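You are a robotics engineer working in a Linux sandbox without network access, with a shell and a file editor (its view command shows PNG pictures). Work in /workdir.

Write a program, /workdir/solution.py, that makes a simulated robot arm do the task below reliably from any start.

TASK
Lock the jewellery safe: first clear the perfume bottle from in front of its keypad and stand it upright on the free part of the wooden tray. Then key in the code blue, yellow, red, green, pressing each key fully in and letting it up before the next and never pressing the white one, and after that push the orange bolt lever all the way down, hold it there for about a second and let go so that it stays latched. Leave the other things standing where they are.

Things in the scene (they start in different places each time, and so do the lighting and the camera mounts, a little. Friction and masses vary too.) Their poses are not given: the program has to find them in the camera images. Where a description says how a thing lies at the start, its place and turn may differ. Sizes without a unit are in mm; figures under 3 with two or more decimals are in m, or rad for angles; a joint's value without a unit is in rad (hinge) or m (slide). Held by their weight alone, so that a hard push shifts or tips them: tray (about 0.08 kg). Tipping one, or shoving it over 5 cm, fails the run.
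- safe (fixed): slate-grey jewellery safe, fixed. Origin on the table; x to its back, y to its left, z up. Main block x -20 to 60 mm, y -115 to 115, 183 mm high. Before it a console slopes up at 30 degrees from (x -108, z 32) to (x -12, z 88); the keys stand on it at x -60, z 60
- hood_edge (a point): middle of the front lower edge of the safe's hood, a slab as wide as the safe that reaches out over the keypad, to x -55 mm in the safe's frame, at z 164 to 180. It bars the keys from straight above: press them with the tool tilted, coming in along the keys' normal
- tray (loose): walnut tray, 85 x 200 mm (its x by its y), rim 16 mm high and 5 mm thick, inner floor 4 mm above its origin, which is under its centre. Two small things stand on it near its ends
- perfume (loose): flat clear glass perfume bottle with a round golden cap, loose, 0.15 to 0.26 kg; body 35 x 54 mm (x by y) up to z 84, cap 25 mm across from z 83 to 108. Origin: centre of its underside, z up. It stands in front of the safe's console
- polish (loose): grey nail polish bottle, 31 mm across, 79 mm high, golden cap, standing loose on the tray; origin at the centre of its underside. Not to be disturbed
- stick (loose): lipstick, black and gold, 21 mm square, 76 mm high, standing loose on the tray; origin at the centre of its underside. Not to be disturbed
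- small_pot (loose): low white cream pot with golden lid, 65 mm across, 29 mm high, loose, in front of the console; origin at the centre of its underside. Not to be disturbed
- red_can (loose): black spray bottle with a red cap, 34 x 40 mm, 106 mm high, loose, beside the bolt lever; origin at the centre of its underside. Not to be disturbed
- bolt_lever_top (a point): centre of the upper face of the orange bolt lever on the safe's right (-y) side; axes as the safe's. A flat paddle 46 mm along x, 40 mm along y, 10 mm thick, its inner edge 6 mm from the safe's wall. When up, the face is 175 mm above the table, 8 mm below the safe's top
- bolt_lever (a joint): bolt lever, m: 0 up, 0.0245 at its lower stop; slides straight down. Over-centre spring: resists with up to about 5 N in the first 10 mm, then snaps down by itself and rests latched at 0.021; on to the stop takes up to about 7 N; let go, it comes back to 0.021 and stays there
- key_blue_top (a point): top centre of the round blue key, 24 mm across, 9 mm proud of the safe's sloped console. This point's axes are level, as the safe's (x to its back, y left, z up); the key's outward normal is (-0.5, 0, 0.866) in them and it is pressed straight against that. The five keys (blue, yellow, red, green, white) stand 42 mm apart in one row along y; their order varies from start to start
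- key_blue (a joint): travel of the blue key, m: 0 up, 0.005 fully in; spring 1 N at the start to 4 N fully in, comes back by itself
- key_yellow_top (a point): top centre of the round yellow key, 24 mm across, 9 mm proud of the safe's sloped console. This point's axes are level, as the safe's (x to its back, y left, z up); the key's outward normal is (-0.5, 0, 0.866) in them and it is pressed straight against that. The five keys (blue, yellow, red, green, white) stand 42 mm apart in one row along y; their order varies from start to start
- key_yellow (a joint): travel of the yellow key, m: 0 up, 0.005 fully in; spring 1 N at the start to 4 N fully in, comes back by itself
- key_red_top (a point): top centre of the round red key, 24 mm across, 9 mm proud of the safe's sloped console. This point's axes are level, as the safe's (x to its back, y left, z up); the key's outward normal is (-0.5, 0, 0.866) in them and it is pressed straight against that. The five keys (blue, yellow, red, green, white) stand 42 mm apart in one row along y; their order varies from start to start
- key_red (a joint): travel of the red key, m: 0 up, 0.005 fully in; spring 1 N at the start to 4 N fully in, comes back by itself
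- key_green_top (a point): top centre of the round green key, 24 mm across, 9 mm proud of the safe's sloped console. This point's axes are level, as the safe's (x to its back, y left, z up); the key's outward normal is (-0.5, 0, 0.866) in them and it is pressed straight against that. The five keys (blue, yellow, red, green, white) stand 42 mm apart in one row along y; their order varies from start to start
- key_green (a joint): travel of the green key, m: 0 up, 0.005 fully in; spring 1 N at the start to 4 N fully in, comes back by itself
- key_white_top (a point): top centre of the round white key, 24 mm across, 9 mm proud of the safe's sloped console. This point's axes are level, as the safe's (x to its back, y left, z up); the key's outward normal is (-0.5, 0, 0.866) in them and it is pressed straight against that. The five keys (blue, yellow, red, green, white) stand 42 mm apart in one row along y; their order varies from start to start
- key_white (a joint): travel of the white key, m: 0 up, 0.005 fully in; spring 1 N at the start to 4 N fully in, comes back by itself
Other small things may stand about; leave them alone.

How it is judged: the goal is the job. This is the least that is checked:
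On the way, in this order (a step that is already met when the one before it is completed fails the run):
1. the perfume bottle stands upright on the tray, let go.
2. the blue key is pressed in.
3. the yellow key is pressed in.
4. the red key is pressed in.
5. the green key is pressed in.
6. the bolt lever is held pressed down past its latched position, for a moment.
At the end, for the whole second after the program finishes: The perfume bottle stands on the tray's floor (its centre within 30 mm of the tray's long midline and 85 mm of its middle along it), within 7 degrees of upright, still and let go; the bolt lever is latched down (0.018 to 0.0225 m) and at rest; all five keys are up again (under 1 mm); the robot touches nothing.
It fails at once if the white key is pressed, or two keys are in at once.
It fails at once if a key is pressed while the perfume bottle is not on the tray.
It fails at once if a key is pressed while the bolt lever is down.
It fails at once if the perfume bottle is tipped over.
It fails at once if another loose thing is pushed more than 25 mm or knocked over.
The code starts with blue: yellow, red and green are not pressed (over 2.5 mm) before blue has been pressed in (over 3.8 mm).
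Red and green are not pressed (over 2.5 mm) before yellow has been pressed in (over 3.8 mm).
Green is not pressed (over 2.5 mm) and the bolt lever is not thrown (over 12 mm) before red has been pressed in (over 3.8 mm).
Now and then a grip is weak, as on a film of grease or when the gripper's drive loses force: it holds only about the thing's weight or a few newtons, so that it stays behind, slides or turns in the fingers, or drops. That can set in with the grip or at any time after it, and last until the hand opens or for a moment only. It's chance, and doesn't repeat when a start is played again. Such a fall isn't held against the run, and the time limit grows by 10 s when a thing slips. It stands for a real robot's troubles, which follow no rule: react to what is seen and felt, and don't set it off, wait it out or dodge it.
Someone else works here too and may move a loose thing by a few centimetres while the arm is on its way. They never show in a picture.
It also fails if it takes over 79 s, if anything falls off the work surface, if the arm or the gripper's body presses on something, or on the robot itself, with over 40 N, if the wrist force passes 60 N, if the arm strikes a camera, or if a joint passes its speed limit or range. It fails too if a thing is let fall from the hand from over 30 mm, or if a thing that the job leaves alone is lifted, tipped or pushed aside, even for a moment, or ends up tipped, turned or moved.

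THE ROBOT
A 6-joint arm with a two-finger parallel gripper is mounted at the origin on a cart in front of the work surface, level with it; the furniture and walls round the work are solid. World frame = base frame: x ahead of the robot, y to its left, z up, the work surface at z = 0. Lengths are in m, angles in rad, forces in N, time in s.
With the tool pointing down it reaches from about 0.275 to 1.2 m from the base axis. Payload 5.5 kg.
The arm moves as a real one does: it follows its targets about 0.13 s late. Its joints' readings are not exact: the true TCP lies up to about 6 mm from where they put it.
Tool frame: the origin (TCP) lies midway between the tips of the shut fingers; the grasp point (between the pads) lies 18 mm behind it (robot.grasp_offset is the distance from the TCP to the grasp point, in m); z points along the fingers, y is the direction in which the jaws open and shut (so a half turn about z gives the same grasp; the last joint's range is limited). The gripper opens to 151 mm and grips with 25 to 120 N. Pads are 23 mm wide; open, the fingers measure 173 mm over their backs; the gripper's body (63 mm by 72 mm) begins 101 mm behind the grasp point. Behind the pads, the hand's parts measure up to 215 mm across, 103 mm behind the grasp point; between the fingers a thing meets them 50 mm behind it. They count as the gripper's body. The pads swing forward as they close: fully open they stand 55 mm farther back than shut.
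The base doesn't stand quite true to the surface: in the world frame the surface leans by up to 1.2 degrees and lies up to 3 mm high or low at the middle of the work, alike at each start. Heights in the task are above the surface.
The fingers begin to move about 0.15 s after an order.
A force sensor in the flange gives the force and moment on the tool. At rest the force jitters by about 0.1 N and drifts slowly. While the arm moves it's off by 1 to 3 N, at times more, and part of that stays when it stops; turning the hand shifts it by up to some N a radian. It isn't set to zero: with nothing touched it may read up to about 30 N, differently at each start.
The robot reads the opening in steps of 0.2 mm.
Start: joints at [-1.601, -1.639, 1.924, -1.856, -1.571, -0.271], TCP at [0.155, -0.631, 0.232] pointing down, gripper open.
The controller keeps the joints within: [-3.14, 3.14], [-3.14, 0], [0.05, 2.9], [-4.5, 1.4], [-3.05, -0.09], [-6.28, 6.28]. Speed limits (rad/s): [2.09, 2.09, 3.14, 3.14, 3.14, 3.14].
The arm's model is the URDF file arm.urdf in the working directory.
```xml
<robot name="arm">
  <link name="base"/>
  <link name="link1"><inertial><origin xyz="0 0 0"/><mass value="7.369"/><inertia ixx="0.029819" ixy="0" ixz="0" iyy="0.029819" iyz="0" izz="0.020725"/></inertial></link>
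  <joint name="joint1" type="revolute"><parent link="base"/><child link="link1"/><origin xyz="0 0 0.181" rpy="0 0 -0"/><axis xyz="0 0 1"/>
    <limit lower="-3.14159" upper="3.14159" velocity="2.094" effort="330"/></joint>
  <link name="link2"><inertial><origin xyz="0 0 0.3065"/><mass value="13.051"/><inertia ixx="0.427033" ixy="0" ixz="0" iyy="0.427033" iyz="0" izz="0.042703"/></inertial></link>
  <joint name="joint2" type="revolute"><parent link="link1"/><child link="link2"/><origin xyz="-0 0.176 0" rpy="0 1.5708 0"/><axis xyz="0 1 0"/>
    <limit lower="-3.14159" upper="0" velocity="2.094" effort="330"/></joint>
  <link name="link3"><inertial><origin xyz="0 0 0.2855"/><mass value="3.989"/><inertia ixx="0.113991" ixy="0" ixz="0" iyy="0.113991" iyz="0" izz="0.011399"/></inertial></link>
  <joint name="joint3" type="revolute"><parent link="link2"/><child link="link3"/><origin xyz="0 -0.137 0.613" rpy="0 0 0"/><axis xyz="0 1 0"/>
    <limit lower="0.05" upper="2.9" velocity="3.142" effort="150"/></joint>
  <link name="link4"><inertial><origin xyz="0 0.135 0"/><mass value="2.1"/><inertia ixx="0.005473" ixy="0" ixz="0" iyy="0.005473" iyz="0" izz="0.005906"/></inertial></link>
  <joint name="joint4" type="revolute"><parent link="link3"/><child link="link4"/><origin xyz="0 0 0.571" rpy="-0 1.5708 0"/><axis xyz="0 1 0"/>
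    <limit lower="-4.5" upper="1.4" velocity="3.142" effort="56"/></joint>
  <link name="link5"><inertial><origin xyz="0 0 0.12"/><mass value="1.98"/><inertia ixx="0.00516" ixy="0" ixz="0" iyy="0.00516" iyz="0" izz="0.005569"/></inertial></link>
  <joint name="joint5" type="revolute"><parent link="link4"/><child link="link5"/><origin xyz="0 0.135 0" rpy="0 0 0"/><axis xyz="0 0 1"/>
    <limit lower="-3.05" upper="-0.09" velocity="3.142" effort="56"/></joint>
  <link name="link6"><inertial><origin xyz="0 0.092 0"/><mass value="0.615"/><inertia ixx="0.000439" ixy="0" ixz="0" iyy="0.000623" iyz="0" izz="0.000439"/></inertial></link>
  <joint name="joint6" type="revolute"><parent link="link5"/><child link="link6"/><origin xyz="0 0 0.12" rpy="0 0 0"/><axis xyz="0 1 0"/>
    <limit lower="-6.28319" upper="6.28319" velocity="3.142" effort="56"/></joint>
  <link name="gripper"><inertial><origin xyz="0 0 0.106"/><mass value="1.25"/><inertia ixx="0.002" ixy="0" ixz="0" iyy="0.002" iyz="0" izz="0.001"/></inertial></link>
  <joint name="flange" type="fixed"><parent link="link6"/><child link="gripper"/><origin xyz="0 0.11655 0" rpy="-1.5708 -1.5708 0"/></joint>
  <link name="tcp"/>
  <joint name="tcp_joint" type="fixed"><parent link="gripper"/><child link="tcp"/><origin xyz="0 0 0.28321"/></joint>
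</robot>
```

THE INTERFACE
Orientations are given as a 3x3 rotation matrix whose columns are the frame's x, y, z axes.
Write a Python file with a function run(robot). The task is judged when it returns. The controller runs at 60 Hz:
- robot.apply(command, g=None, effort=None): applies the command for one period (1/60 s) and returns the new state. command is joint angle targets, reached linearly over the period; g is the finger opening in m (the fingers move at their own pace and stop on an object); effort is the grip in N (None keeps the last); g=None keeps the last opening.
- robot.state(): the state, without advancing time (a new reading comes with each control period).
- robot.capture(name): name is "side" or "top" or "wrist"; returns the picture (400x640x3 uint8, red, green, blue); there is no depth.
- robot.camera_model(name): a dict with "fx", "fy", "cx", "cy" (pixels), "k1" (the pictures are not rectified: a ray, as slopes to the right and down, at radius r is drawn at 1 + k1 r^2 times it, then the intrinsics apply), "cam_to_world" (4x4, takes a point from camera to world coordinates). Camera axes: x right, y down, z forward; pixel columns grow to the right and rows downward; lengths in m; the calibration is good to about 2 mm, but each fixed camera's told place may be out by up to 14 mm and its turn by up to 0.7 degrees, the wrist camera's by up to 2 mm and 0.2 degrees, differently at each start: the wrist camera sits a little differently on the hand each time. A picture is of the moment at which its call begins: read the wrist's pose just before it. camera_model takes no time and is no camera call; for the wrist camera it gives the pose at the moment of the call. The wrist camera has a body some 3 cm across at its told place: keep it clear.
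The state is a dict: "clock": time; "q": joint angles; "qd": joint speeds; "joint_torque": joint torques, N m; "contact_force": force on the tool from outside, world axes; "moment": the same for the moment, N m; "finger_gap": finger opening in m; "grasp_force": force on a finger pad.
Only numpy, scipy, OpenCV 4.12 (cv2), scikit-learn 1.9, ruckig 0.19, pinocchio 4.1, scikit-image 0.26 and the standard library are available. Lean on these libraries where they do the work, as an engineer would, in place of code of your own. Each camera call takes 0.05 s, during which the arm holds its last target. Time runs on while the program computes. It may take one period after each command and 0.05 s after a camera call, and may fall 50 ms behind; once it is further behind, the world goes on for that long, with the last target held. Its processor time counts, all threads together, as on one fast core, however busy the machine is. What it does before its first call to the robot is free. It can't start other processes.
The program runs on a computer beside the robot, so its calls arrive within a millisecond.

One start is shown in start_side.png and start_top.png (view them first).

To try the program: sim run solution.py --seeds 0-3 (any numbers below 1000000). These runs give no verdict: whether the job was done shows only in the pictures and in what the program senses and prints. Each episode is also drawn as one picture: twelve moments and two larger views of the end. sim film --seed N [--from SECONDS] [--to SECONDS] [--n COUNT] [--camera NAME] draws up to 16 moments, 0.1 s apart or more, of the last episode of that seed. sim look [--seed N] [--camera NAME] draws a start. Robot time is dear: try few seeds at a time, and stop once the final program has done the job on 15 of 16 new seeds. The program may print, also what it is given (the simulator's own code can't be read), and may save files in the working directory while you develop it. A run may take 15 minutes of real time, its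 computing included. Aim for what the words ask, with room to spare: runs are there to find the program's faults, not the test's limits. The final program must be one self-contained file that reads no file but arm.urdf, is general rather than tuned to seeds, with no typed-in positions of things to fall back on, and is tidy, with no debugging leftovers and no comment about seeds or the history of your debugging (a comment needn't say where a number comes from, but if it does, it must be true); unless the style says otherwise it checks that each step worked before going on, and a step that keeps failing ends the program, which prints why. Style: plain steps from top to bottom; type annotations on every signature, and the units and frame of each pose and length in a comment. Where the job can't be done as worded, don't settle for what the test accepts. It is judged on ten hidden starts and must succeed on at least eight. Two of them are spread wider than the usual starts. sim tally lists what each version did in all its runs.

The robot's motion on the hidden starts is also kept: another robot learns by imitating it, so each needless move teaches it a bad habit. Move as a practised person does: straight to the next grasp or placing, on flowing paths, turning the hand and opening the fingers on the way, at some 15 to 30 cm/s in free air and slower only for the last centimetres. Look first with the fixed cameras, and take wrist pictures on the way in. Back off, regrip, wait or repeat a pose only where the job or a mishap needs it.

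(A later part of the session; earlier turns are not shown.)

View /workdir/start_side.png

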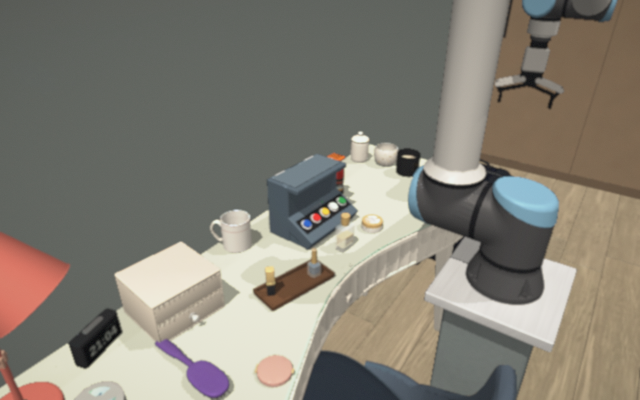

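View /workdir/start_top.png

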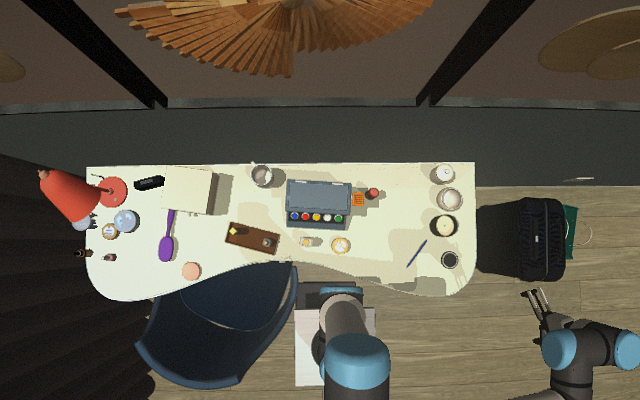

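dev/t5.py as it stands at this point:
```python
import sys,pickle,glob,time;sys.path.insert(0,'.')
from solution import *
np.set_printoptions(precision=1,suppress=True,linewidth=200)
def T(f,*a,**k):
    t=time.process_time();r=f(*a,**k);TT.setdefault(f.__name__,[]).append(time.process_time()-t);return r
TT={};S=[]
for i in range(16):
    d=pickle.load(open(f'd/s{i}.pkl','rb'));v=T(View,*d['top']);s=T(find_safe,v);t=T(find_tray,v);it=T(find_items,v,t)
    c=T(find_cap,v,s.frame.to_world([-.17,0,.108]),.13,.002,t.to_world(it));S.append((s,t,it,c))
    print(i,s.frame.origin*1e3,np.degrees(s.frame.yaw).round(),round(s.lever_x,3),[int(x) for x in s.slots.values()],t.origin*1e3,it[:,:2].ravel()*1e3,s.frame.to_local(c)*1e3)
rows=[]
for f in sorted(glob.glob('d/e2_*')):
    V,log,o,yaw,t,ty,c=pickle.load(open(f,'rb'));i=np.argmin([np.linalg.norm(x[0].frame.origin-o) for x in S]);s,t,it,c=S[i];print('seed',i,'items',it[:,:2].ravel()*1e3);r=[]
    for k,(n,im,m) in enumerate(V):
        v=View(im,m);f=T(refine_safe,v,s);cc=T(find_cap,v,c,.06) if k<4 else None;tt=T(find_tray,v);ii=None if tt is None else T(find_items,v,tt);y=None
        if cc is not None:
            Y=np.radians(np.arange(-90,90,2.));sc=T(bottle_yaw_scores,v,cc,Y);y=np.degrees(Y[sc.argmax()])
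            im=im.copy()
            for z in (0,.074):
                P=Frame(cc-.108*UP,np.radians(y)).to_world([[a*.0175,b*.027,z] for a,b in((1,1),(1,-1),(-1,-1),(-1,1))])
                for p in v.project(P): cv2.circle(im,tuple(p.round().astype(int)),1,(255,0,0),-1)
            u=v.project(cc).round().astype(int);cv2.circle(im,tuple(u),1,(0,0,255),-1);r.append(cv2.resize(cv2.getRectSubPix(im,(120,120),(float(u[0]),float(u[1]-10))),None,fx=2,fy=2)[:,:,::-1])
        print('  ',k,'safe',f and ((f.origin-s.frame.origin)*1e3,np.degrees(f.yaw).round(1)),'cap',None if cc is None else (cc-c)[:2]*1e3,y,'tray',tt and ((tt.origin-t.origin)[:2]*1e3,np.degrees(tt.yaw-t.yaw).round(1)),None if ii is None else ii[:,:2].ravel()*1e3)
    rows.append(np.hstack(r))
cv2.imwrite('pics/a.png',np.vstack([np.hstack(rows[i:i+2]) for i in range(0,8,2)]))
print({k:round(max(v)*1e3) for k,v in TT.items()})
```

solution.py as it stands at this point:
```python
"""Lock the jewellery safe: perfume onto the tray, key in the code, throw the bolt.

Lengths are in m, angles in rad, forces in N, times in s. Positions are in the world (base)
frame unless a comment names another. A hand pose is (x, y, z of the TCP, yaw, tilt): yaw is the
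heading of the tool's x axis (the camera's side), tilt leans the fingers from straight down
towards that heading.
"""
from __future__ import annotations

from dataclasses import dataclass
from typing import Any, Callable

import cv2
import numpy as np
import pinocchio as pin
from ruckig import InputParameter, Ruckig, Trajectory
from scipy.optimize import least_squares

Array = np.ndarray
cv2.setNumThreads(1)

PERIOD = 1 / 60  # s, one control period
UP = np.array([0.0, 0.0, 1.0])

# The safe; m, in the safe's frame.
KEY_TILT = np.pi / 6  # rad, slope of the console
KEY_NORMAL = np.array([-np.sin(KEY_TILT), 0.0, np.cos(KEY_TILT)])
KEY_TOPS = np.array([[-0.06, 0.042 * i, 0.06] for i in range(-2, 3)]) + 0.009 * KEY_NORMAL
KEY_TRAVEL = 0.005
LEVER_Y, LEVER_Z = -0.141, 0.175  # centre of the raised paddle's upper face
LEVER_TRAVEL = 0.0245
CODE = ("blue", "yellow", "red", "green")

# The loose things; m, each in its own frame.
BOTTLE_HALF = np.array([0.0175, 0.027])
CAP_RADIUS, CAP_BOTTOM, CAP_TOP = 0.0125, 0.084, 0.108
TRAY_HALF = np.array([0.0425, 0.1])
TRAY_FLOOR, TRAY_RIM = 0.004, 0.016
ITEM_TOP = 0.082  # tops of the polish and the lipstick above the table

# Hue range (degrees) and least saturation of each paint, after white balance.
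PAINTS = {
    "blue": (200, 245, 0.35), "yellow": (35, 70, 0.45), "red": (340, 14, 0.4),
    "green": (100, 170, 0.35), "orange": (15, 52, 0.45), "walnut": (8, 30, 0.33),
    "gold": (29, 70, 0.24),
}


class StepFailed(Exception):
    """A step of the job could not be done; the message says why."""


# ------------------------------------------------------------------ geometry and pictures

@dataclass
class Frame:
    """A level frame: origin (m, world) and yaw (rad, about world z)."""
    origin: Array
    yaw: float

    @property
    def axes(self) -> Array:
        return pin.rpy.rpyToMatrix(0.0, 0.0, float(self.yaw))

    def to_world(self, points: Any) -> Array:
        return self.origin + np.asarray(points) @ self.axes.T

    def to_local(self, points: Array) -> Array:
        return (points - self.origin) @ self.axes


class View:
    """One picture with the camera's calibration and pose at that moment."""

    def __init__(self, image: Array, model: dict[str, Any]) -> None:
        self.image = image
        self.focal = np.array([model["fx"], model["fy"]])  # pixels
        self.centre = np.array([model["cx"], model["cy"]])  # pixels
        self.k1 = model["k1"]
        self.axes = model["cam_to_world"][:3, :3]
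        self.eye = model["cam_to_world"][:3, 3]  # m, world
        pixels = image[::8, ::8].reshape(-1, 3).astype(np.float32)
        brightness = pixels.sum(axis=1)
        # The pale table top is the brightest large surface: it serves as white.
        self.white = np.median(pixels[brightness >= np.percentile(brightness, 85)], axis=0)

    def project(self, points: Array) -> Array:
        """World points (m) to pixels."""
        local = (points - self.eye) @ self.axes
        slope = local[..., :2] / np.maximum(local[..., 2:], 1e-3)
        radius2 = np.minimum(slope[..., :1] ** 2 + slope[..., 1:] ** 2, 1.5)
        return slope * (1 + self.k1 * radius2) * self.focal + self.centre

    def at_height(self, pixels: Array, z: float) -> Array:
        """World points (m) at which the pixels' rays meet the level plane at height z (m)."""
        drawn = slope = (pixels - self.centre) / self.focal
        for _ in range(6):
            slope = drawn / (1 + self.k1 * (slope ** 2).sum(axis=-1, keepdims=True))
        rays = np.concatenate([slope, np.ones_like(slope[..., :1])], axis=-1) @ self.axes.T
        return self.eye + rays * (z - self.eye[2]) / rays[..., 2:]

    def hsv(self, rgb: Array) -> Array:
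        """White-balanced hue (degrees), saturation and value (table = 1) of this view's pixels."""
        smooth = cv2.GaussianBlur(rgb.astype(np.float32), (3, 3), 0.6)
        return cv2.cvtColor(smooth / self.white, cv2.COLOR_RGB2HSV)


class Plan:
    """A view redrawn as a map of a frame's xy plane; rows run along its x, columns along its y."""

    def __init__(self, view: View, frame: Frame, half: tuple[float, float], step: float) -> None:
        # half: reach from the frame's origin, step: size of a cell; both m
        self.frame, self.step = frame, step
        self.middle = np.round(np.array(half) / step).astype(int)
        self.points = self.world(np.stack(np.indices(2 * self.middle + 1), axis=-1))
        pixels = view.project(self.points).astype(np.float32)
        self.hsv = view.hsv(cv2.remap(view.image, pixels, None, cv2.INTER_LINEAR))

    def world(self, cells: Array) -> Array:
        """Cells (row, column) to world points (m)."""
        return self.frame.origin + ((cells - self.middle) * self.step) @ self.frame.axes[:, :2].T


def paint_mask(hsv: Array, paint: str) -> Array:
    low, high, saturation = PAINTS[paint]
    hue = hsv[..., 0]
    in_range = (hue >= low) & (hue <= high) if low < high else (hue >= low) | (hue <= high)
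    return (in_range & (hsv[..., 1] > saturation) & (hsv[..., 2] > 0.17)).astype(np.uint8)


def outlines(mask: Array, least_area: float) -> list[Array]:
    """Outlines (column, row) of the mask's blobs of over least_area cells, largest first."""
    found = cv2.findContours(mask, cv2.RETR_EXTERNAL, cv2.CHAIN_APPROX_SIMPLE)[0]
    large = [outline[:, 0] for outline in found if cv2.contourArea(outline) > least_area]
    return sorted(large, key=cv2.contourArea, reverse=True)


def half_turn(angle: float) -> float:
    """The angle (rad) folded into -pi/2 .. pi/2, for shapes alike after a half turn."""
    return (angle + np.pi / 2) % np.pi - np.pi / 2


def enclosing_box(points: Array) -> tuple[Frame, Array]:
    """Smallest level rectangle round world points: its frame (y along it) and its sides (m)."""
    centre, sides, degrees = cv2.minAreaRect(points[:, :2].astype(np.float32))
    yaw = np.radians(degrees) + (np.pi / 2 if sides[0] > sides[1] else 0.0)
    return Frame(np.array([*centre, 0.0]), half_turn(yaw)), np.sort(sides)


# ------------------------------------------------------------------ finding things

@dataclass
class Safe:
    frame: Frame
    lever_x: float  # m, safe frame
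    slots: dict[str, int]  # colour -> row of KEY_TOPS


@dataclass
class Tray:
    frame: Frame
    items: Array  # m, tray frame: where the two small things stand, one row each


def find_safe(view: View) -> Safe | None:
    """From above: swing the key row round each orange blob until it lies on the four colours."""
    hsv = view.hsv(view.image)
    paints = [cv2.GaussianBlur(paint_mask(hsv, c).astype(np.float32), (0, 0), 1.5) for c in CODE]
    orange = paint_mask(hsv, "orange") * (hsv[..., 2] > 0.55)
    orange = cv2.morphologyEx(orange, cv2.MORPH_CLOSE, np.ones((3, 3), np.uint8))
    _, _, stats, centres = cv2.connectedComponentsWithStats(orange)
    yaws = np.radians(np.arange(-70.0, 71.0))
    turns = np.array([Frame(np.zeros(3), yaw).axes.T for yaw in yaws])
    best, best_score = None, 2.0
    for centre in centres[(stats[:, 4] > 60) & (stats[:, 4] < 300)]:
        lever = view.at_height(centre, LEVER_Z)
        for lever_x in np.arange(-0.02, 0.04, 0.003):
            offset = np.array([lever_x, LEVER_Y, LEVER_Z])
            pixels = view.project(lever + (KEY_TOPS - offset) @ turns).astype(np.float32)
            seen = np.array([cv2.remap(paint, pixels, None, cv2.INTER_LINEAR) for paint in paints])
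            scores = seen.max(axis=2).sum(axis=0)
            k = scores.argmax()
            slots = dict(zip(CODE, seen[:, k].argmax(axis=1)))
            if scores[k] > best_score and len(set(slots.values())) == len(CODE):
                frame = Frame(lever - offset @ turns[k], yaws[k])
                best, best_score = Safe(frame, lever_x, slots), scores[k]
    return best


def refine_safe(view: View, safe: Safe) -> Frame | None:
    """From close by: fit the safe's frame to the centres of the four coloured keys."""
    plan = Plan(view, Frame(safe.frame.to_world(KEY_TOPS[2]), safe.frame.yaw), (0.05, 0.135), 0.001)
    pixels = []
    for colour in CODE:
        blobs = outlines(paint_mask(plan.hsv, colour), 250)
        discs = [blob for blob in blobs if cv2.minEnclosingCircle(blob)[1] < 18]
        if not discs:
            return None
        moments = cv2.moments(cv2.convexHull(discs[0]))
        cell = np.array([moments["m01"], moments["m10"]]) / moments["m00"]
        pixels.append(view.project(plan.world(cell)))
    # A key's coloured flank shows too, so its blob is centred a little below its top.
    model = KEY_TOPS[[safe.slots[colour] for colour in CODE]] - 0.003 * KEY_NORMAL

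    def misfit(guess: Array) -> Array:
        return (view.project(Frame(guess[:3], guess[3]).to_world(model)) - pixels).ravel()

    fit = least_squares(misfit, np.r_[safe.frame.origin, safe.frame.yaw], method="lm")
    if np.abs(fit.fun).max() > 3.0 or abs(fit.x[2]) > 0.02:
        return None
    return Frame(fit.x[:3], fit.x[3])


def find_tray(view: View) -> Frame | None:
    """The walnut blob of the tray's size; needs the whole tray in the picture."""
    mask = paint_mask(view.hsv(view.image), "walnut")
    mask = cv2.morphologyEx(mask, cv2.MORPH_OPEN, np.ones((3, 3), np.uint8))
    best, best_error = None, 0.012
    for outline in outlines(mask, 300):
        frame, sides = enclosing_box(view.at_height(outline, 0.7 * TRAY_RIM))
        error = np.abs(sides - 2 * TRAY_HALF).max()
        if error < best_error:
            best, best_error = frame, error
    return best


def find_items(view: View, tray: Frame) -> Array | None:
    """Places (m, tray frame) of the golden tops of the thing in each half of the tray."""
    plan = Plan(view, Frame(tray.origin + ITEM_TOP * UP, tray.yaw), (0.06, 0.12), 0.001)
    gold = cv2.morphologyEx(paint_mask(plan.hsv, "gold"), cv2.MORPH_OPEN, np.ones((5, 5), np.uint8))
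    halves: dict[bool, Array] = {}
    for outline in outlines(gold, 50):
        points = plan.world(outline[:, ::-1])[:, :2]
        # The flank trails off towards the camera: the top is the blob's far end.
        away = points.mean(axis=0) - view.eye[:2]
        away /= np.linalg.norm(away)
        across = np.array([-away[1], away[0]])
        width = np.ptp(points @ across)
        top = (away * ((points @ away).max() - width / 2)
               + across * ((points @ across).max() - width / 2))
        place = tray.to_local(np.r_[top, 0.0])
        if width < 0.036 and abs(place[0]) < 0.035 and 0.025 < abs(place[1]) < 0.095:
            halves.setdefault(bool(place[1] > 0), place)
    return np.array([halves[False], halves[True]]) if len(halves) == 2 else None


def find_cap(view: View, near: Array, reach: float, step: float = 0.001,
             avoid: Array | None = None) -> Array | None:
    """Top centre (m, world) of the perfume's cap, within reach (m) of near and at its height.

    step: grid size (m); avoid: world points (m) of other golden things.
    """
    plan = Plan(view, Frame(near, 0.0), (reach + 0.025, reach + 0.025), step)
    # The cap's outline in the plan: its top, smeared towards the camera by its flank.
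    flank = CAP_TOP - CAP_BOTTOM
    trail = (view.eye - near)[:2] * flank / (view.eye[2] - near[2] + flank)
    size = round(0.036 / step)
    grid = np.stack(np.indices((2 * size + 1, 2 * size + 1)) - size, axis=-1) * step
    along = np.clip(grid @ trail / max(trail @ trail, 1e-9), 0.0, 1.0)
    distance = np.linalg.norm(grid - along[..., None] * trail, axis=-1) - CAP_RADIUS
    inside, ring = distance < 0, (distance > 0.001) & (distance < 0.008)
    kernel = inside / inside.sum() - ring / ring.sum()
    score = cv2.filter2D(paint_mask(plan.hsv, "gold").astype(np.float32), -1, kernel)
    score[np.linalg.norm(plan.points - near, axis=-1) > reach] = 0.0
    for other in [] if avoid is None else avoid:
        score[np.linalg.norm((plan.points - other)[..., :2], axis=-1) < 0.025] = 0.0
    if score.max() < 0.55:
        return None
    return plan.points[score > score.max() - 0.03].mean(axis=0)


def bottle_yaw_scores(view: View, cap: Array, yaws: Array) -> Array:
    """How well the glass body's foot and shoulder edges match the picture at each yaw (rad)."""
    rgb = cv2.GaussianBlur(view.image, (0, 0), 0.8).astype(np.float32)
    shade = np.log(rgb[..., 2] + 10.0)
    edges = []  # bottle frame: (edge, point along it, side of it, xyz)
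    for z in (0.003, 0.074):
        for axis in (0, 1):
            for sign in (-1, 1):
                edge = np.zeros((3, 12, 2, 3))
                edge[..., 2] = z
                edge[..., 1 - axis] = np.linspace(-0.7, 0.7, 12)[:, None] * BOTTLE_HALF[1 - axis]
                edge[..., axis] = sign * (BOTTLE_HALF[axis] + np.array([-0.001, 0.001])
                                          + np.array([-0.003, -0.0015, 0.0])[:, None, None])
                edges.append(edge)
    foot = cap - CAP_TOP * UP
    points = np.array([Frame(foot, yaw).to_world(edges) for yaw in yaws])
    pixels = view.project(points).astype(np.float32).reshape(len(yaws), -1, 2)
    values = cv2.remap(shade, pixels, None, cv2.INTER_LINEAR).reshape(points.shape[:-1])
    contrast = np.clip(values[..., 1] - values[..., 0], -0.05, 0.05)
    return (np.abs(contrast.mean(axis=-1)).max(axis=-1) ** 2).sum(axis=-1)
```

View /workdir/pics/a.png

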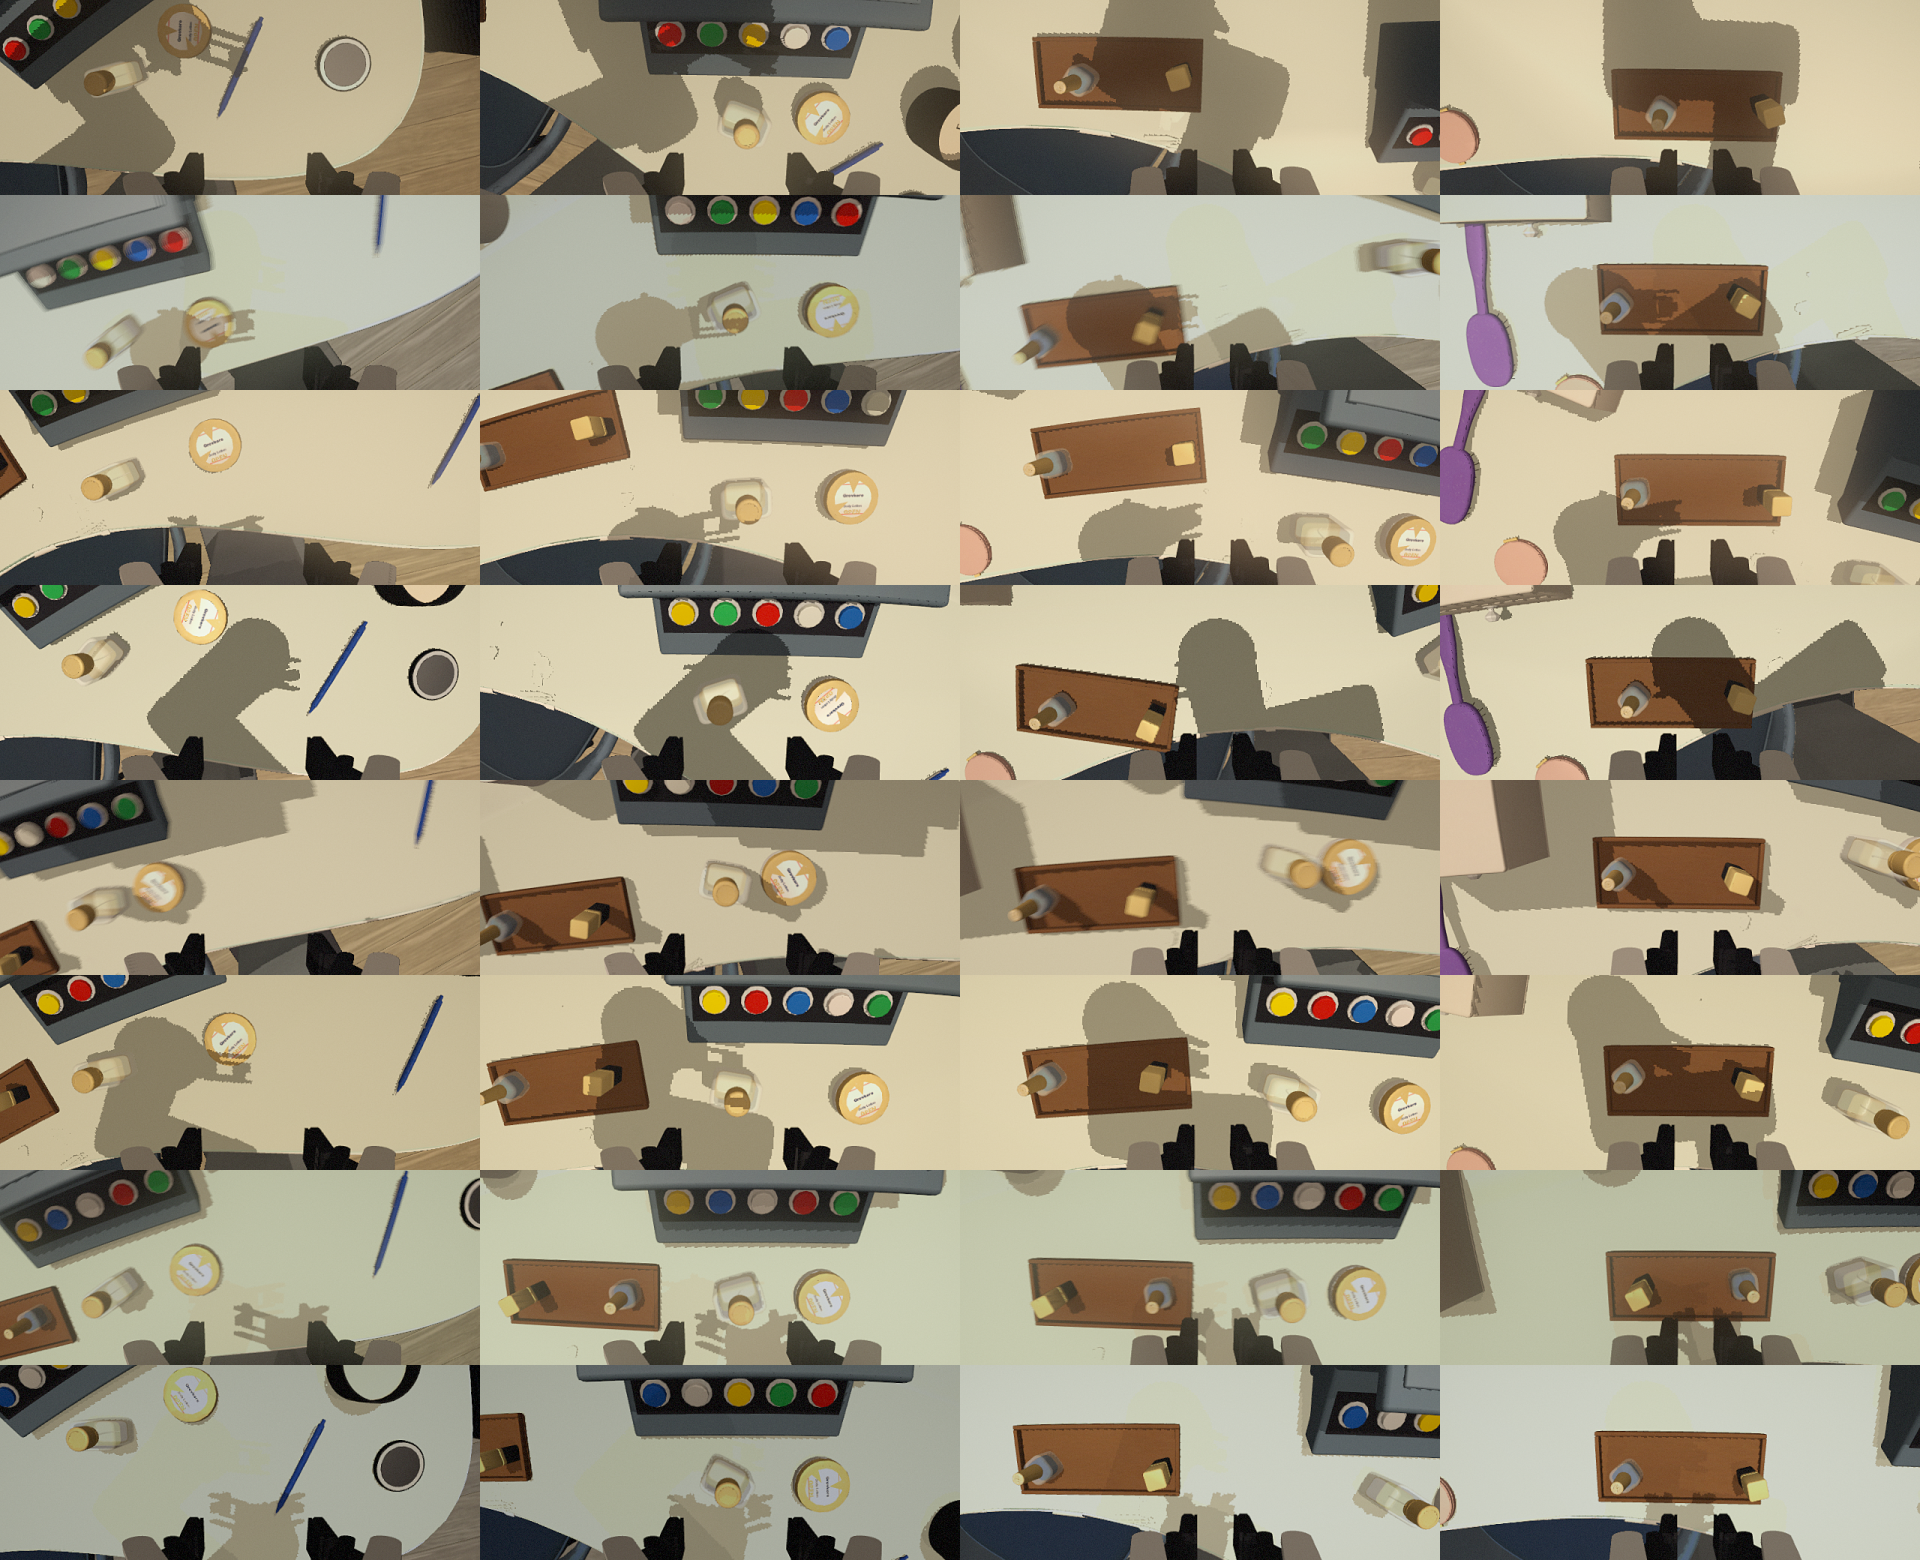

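```bash
cd /workdir; python - <<'E'
s=open('solution.py').read()
a=s.index('def find_items');b=s.index('def bottle_yaw_scores')
s=s[:a]+'''def gold_match(view: View, plan: Plan, radius: float, flank: float) -> Array:
    """How well an upright golden cylinder (radius, flank height: m) fits with its top at each cell."""
    # Its outline in the plan is its top, smeared towards the camera by its flank.
    eye = plan.frame.to_local(view.eye)
    trail = eye[:2] * flank / (eye[2] + flank)
    size = round((radius + np.linalg.norm(trail) + 0.006) / plan.step)
    grid = np.stack(np.indices((2 * size + 1, 2 * size + 1)) - size, axis=-1) * plan.step
    along = np.clip(grid @ trail / max(trail @ trail, 1e-9), 0.0, 1.0)
    distance = np.linalg.norm(grid - along[..., None] * trail, axis=-1) - radius
    inside, ring = distance < 0, (distance > 0.0005) & (distance < 0.006)
    gold = paint_mask(plan.hsv, "gold") * np.clip((plan.hsv[..., 1] - 0.15) / 0.2, 0.0, 1.0)
    return cv2.filter2D(gold, -1, inside / inside.sum() - ring / ring.sum())


def peak(plan: Plan, score: Array) -> Array:
    """World point (m) at the middle of the score's highest summit."""
    best = plan.points[np.unravel_index(score.argmax(), score.shape)]
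    summit = plan.points[score > score.max() - 0.03]
    return summit[np.linalg.norm(summit - best, axis=1) < 0.006].mean(axis=0)


def find_items(view: View, tray: Frame) -> Array | None:
    """Places (m, tray frame) of the golden-topped thing in each half of the tray."""
    places = []
    for side in (-1, 1):
        matches = []
        for radius, flank, top in ITEM_TOPS:
            middle = Frame(tray.to_world([0.0, 0.06 * side, top]), tray.yaw)
            plan = Plan(view, middle, (0.05, 0.06), 0.00125)
            score = gold_match(view, plan, radius, flank)
            score[(np.abs(middle.to_local(plan.points)) > [0.028, 0.034, 1.0]).any(axis=-1)] = 0.0
            matches.append((score.max(), peak(plan, score)))
        quality, point = max(matches, key=lambda match: match[0])
        DBG.append([round(float(m[0]),2) for m in matches])
        if quality < 0.45:
            return None
        places.append(tray.to_local(point))
    return np.array(places)


def find_cap(view: View, near: Array, reach: float, step: float = 0.001,
             barred: Callable[[Array], Array] | None = None) -> Array | None:
    """Top centre (m, world) of the perfume's cap, within reach (m) of near and at its height.

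    step is the grid size (m); barred marks world points at which the cap cannot be.
    """
    plan = Plan(view, Frame(near, 0.0), (reach + 0.025, reach + 0.025), step)
    score = gold_match(view, plan, CAP_RADIUS, CAP_TOP - CAP_BOTTOM)
    score[np.linalg.norm(plan.points - near, axis=-1) > reach] = 0.0
    if barred is not None:
        score[barred(plan.points)] = 0.0
    DBG.append(round(float(score.max()),2))
    return peak(plan, score) if score.max() > 0.5 else None


'''+s[b:]
s=s.replace("ITEM_TOP = 0.082  # tops of the polish and the lipstick above the table","# Golden tops of the polish and the lipstick: radius, flank height, height above the table.\nITEM_TOPS = ((0.007, 0.038, 0.083), (0.012, 0.04, 0.080))\nDBG=[]").replace('"gold": (29, 70, 0.24)','"gold": (29, 70, 0.15)')
open('solution.py','w').write(s)
s=open('dev/t5.py').read()
s=s.replace("t.to_world(it));S","lambda P:(s.frame.to_local(P)[...,0]>-.115)|(np.abs(t.to_local(P)[...,:2])<TRAY_HALF).all(-1));ov(v,t,it);S").replace("s.frame.to_local(c)*1e3)","s.frame.to_local(c)*1e3,DBG);DBG.clear()").replace("ii[:,:2].ravel()*1e3)","ii[:,:2].ravel()*1e3,DBG);DBG.clear()\n        if k>=4 and ii is not None: ov(v,tt,ii)")
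s=s.replace("TT={};","""OV=[]
def ov(v,t,it):
    p=Plan(v,Frame(t.origin+.082*UP,t.yaw),(.06,.12),.0006);im=cv2.remap(v.image,v.project(p.points).astype('f4'),None,cv2.INTER_CUBIC)[:,:,::-1].copy()
    for x in it: cv2.circle(im,tuple((x[1::-1]/.0006+p.middle[::-1]).round().astype(int)),2,(255,0,0),-1)
    OV.append(im)
TT={};""")
s+="\nOV+=[OV[0]*0]*(-len(OV)%4);cv2.imwrite('pics/b.png',np.vstack([np.hstack(OV[i:i+4]) for i in range(0,len(OV),4)]))"
open('dev/t5.py','w').write(s)
E
OMP_NUM_THREADS=1 python dev/t5.py | sed 's/array//g;s/np.float64//g'
```

```text
0 [624.6   4.5   0. ] -20.0 0.004 [3, 2, 4, 0] [528.9 337.3   0. ] [ -0.8 -65.4  -4.4  66.9] [-163.8   38.4  108. ] [[0.73, 0.29], [0.49, 0.85], 0.88]
1 [574.8  98.3   0. ] 3.0 0.004 [1, 3, 2, 4] [453.3 379.    0. ] [ -2.5 -78.8  -0.   76.2] [-167.7   43.9  108. ] [[0.51, 0.89], [0.89, 0.39], 0.9]
2 [643.7  13.6   0. ] -9.0 0.004 [1, 2, 3, 0] [528.9 341.8   0. ] [ -3.7 -67.5   5.4  47.1] [-160.6   68.3  108. ] [[0.5, 0.85], [0.81, 0.37], 0.9]
3 [587.8 -53.4   0. ] 16.0 0.004 [0, 4, 2, 3] [389.6 381.9   0. ] [  4.4 -73.8  -4.3  44. ] [-154.8   45.6  108. ] [[0.49, 0.86], [0.68, 0.28], 0.86]
4 [590.8  76.4   0. ] -11.0 -0.002 [4, 3, 1, 2] [472.3 339.4   0. ] [ -3.1 -59.4  -0.4  69.2] [-161.    32.3  108. ] [[0.52, 0.88], [0.78, 0.35], 0.85]
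5 [592.1  85.9   0. ] 5.0 -0.002 [1, 3, 2, 4] [478.2 324.3   0. ] [  4.4 -75.6  11.9  61.9] [-156.    29.6  108. ] [[0.55, 0.85], [0.8, 0.35], 0.82]
6 [620.7 -86.9   0. ] 14.0 0.004 [4, 2, 0, 1] [421.1 239.3   0. ] [ -8.1 -77.5  -7.9  65.4] [-156.9   11.2  108. ] [[0.53, 0.8], [0.62, 0.26], 0.83]
7 [642.2  70.3   0. ] 2.0 0.001 [4, 0, 1, 2] [442.1 437.9   0. ] [ -4.2 -62.1  -3.3  70.4] [-166.5   13.9  108. ] [[0.5, 0.85], [0.77, 0.36], 0.88]
8 [607.9  14.3   0. ] -13.0 0.004 [0, 1, 4, 3] [484.9 322.7   0. ] [  3.1 -67.5   6.9  76.9] [-152.4   48.2  108. ] [[0.71, 0.3], [0.53, 0.77], 0.78]
9 [618.2 -20.4   0. ] -10.0 0.004 [3, 4, 1, 0] [487.1 224.9   0. ] [  6.9 -60.6   4.   58.2] [-165.6   21.1  108. ] [[0.71, 0.26], [0.52, 0.83], 0.85]
10 [615.7   5.4   0. ] -1.0 0.004 [2, 4, 3, 0] [465.  281.1   0. ] [  5.  -63.1   7.2  71.2] [-155.1   61.3  108. ] [[0.53, 0.9], [0.7, 0.28], 0.82]
11 [600.7  54.7   0. ] -19.0 0.001 [1, 4, 2, 0] [456.3 328.2   0. ] [  1.9 -61.3  -0.   71.2] [-167.4   -7.6  108. ] [[0.49, 0.91], [0.8, 0.34], 0.9]
12 [639.8  68.    0. ] 0.0 0.004 [0, 4, 2, 1] [549.5 349.4   0. ] [ -6.9 -59.4  -4.4  50.6] [-157.   26.  108.] [[0.65, 0.26], [0.52, 0.81], 0.86]
13 [608.2  33.3   0. ] 11.0 0.004 [3, 1, 0, 4] [492.4 353.4   0. ] [  9.  -75.   -3.   52.3] [-159.6   27.5  108. ] [[0.62, 0.25], [0.5, 0.81], 0.81]
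14 [ 543.1 -134.6   -0. ] 18.0 0.004 [0, 2, 4, 3] [421.1 273.9   0. ] [  3.8 -75.   -7.5  43.8] [-155.5    5.8  108. ] [[0.5, 0.91], [0.77, 0.32], 0.85]
15 [566.9 -46.8   0. ] -26.0 0.004 [1, 2, 0, 3] [423.1 417.9   0. ] [  6.7 -64.2  -5.6  76.9] [-165.2   29.   108. ] [[0.46, 0.8], [0.59, 0.3], 0.66]
seed 14 items [  3.8 -75.   -7.5  43.8]
   0 safe None cap [ -1.5 -14. ] 0.0 tray None None [0.9]
   1 safe None cap [ -2.1 -15.1] 4.0 tray None None [0.84]
   2 safe (([  0.9, -19.6,   7. ]), (17.0)) cap [ -2.  -16.7] 0.0 tray None None [0.67]
   3 safe (([  1.1, -19.6,   7. ]), (17.0)) cap [ -2.  -16.7] -4.0 tray None None [0.66]
   4 safe None cap None None tray (([  6.3, -14.4]), (-0.7)) [  2.5 -75.6  -6.2  40.6] [[0.5, 0.87], [0.75, 0.36]]
   5 safe None cap None None tray (([  5.5, -11.5]), (-0.7)) [  2.9 -77.9  -5.4  39.6] [[0.5, 0.9], [0.74, 0.33]]
seed 15 items [  6.7 -64.2  -5.6  76.9]
   0 safe (([ 1.6, -2.8,  6.4]), (-25.7)) cap [ 2.9 -3.7] -2.0 tray None None [0.82]
   1 safe (([ 1.8, -3. ,  8.9]), (-25.7)) cap [ 2.1 -3.2] -6.000000000000001 tray None None [0.74]
   2 safe (([ 1. , -7.1,  4.4]), (-26.2)) cap [ 1.4 -6.3] -2.0 tray None None [0.87]
   3 safe (([ 0.8, -6.1,  7.4]), (-25.6)) cap [ 0.9 -6.3] -4.0 tray None None [0.9]
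   4 safe None cap None None tray (([ 5.3, -2.1]), (-0.4)) [  6.2 -64.4  -3.7  74.4] [[0.53, 0.88], [0.69, 0.33]]
   5 safe None cap None None tray (([ 4.9, -5.2]), (-0.5)) [  6.9 -65.6  -3.8  76.3] [[0.47, 0.85], [0.87, 0.43]]
seed 1 items [ -2.5 -78.8  -0.   76.2]
   0 safe None cap [ 11.  -19.2] 4.0 tray None None [0.87]
   1 safe None cap [ 10.5 -18.5] 8.0 tray None None [0.75]
   2 safe (([ 12.6, -20. ,   5.2]), (3.7)) cap [ 10.4 -19.1] 12.000000000000002 tray (([ 14.5, -18.3]), (-0.5)) None [0.76, [0.51, 0.87], [0.01, 0.01]]
   3 safe None cap [ 10. -19.] 10.0 tray None None [0.78]
   4 safe (([ 13.4, -19.2,   7. ]), (2.7)) cap None None tray (([ 13.8, -16.4]), (-0.6)) [ -4.4 -78.7  -0.5  71.5] [[0.56, 0.78], [0.78, 0.38]]
   5 safe None cap None None tray (([ 13.6, -17.2]), (-0.7)) [ -3.3 -78.5  -0.   75. ] [[0.5, 0.86], [0.68, 0.33]]
seed 3 items [  4.4 -73.8  -4.3  44. ]
   0 safe None cap [ 1.5 10. ] 32.0 tray None None [0.94]
   1 safe None cap [ 1.  10.3] 34.0 tray None None [0.88]
   2 safe (([1.8, 6.9, 7.6]), (15.3)) cap [1. 9.] 32.0 tray None None [0.9]
   3 safe (([2. , 7. , 7.9]), (15.4)) cap [0.9 9.1] 32.0 tray None None [0.89]
   4 safe None cap None None tray (([ 6.8, 11.7]), (-0.3)) [  2.7 -76.5  -4.4  41.9] [[0.53, 0.82], [0.77, 0.39]]
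   5 safe None cap None None tray (([ 5.6, 12.1]), (-0.2)) [  3.1 -75.6  -3.8  43.7] [[0.51, 0.89], [0.68, 0.32]]
seed 11 items [  1.9 -61.3  -0.   71.2]
   0 safe None cap [17.1 -0.4] -28.0 tray None None [0.84]
   1 safe None cap [17.5  1. ] -29.999999999999996 tray (([19.5, -3.7]), (0.1)) None [0.79, [0.49, 0.9], [0.0, 0.0]]
   2 safe None cap [16.5 -1.8] -34.0 tray (([21.1, -3.8]), (-0.3)) [  0.5 -61.5   1.6  62.5] [0.84, [0.49, 0.9], [0.68, 0.34]]
   3 safe None cap [15.9 -1.2] -28.0 tray None None [0.85]
   4 safe None cap None None tray (([20.8,  2. ]), (-0.2)) [  0.4 -62.1   0.6  66.9] [[0.47, 0.89], [0.79, 0.39]]
   5 safe None cap None None tray (([20.4, -0.3]), (-0.3)) [  0.4 -62.9   0.8  68.3] [[0.5, 0.9], [0.71, 0.34]]
seed 10 items [  5.  -63.1   7.2  71.2]
   0 safe None cap [ 1.5 -7.5] -6.000000000000001 tray None None [0.91]
   1 safe None cap [ 1.1 -6.9] -10.0 tray (([  3.3, -10.3]), (-0.3)) None [0.89, [0.5, 0.92], [0.0, 0.0]]
   2 safe (([ 4.1, -8.4,  6. ]), (-1.3)) cap [ 0.5 -7.5] -8.0 tray (([ 3.2, -8.3]), (-0.3)) [  4.5 -62.2   7.5  66.2] [0.89, [0.5, 0.9], [0.83, 0.41]]
   3 safe (([ 4.3, -8.2,  6.4]), (-1.3)) cap [ 0.2 -7.4] -8.0 tray (([  3.6, -12.4]), (-0.3)) None [0.9, [0.5, 0.9], [0.0, 0.0]]
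   4 safe (([  4.2, -10. ,  -0.3]), (-1.6)) cap None None tray (([ 3.3, -6.9]), (-0.4)) [  4.4 -63.1   7.5  66.9] [[0.51, 0.88], [0.82, 0.39]]
   5 safe None cap None None tray (([ 2.9, -7.4]), (-0.2)) [  4.4 -63.1   7.5  70. ] [[0.49, 0.87], [0.84, 0.38]]
seed 9 items [  6.9 -60.6   4.   58.2]
   0 safe (([-11. , -10.5,   5.2]), (-9.6)) cap [-11.6  -8.3] 6.000000000000001 tray None None [0.81]
   1 safe (([-10.2, -10.3,   6.7]), (-9.7)) cap [-11.7  -8.4] 6.000000000000001 tray (([-10.1,  -8.4]), (0.1)) [  6.7 -62.1   4.   48.7] [0.81, [0.76, 0.35], [0.58, 0.6]]
   2 safe (([-10.3, -10.9,   6.4]), (-9.9)) cap [-12.   -9.5] 2.0 tray (([-10.2,  -8.9]), (-0.0)) [  6.9 -62.5   2.4  54.6] [0.89, [0.74, 0.33], [0.52, 0.74]]
   3 safe (([-10.3, -10.7,   7.5]), (-9.9)) cap [-12.5  -9.5] 4.0 tray (([-10.7,  -8.2]), (-0.1)) [  6.9 -62.5   7.3  42.6] [0.93, [0.75, 0.35], [0.6, 0.5]]
   4 safe (([-10.3,  -8.9,   9.2]), (-9.9)) cap None None tray (([-10.3,  -7.5]), (-0.1)) [  6.9 -61.9   1.8  56. ] [[0.7, 0.3], [0.5, 0.76]]
   5 safe None cap None None tray (([-10.9,  -9.1]), (0.0)) [  6.9 -60.6   2.2  56.7] [[0.66, 0.28], [0.46, 0.85]]
seed 6 items [ -8.1 -77.5  -7.9  65.4]
   0 safe None cap [1.5 4.5] -8.0 tray None None [0.94]
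   1 safe None cap [1.5 4. ] -14.0 tray None None [0.95]
   2 safe (([ 1.8, -0.2,  8.4]), (13.1)) cap [0.5 2.5] -14.0 tray None None [0.91]
   3 safe (([ 2. , -0. ,  8.2]), (13.1)) cap [0.5 2.5] -14.0 tray None None [0.92]
   4 safe None cap None None tray (([5.7, 4.5]), (-0.7)) [ -9.4 -78.8  -7.5  60. ] [[0.49, 0.85], [0.86, 0.42]]
   5 safe None cap None None tray (([5.9, 3.6]), (-0.6)) [ -8.7 -78.7  -6.9  63.1] [[0.46, 0.83], [0.83, 0.41]]
{'View': 1, 'find_safe': 38, 'find_tray': 10, 'find_items': 13, 'find_cap': 7, 'refine_safe': 6, 'bottle_yaw_scores': 14}
```

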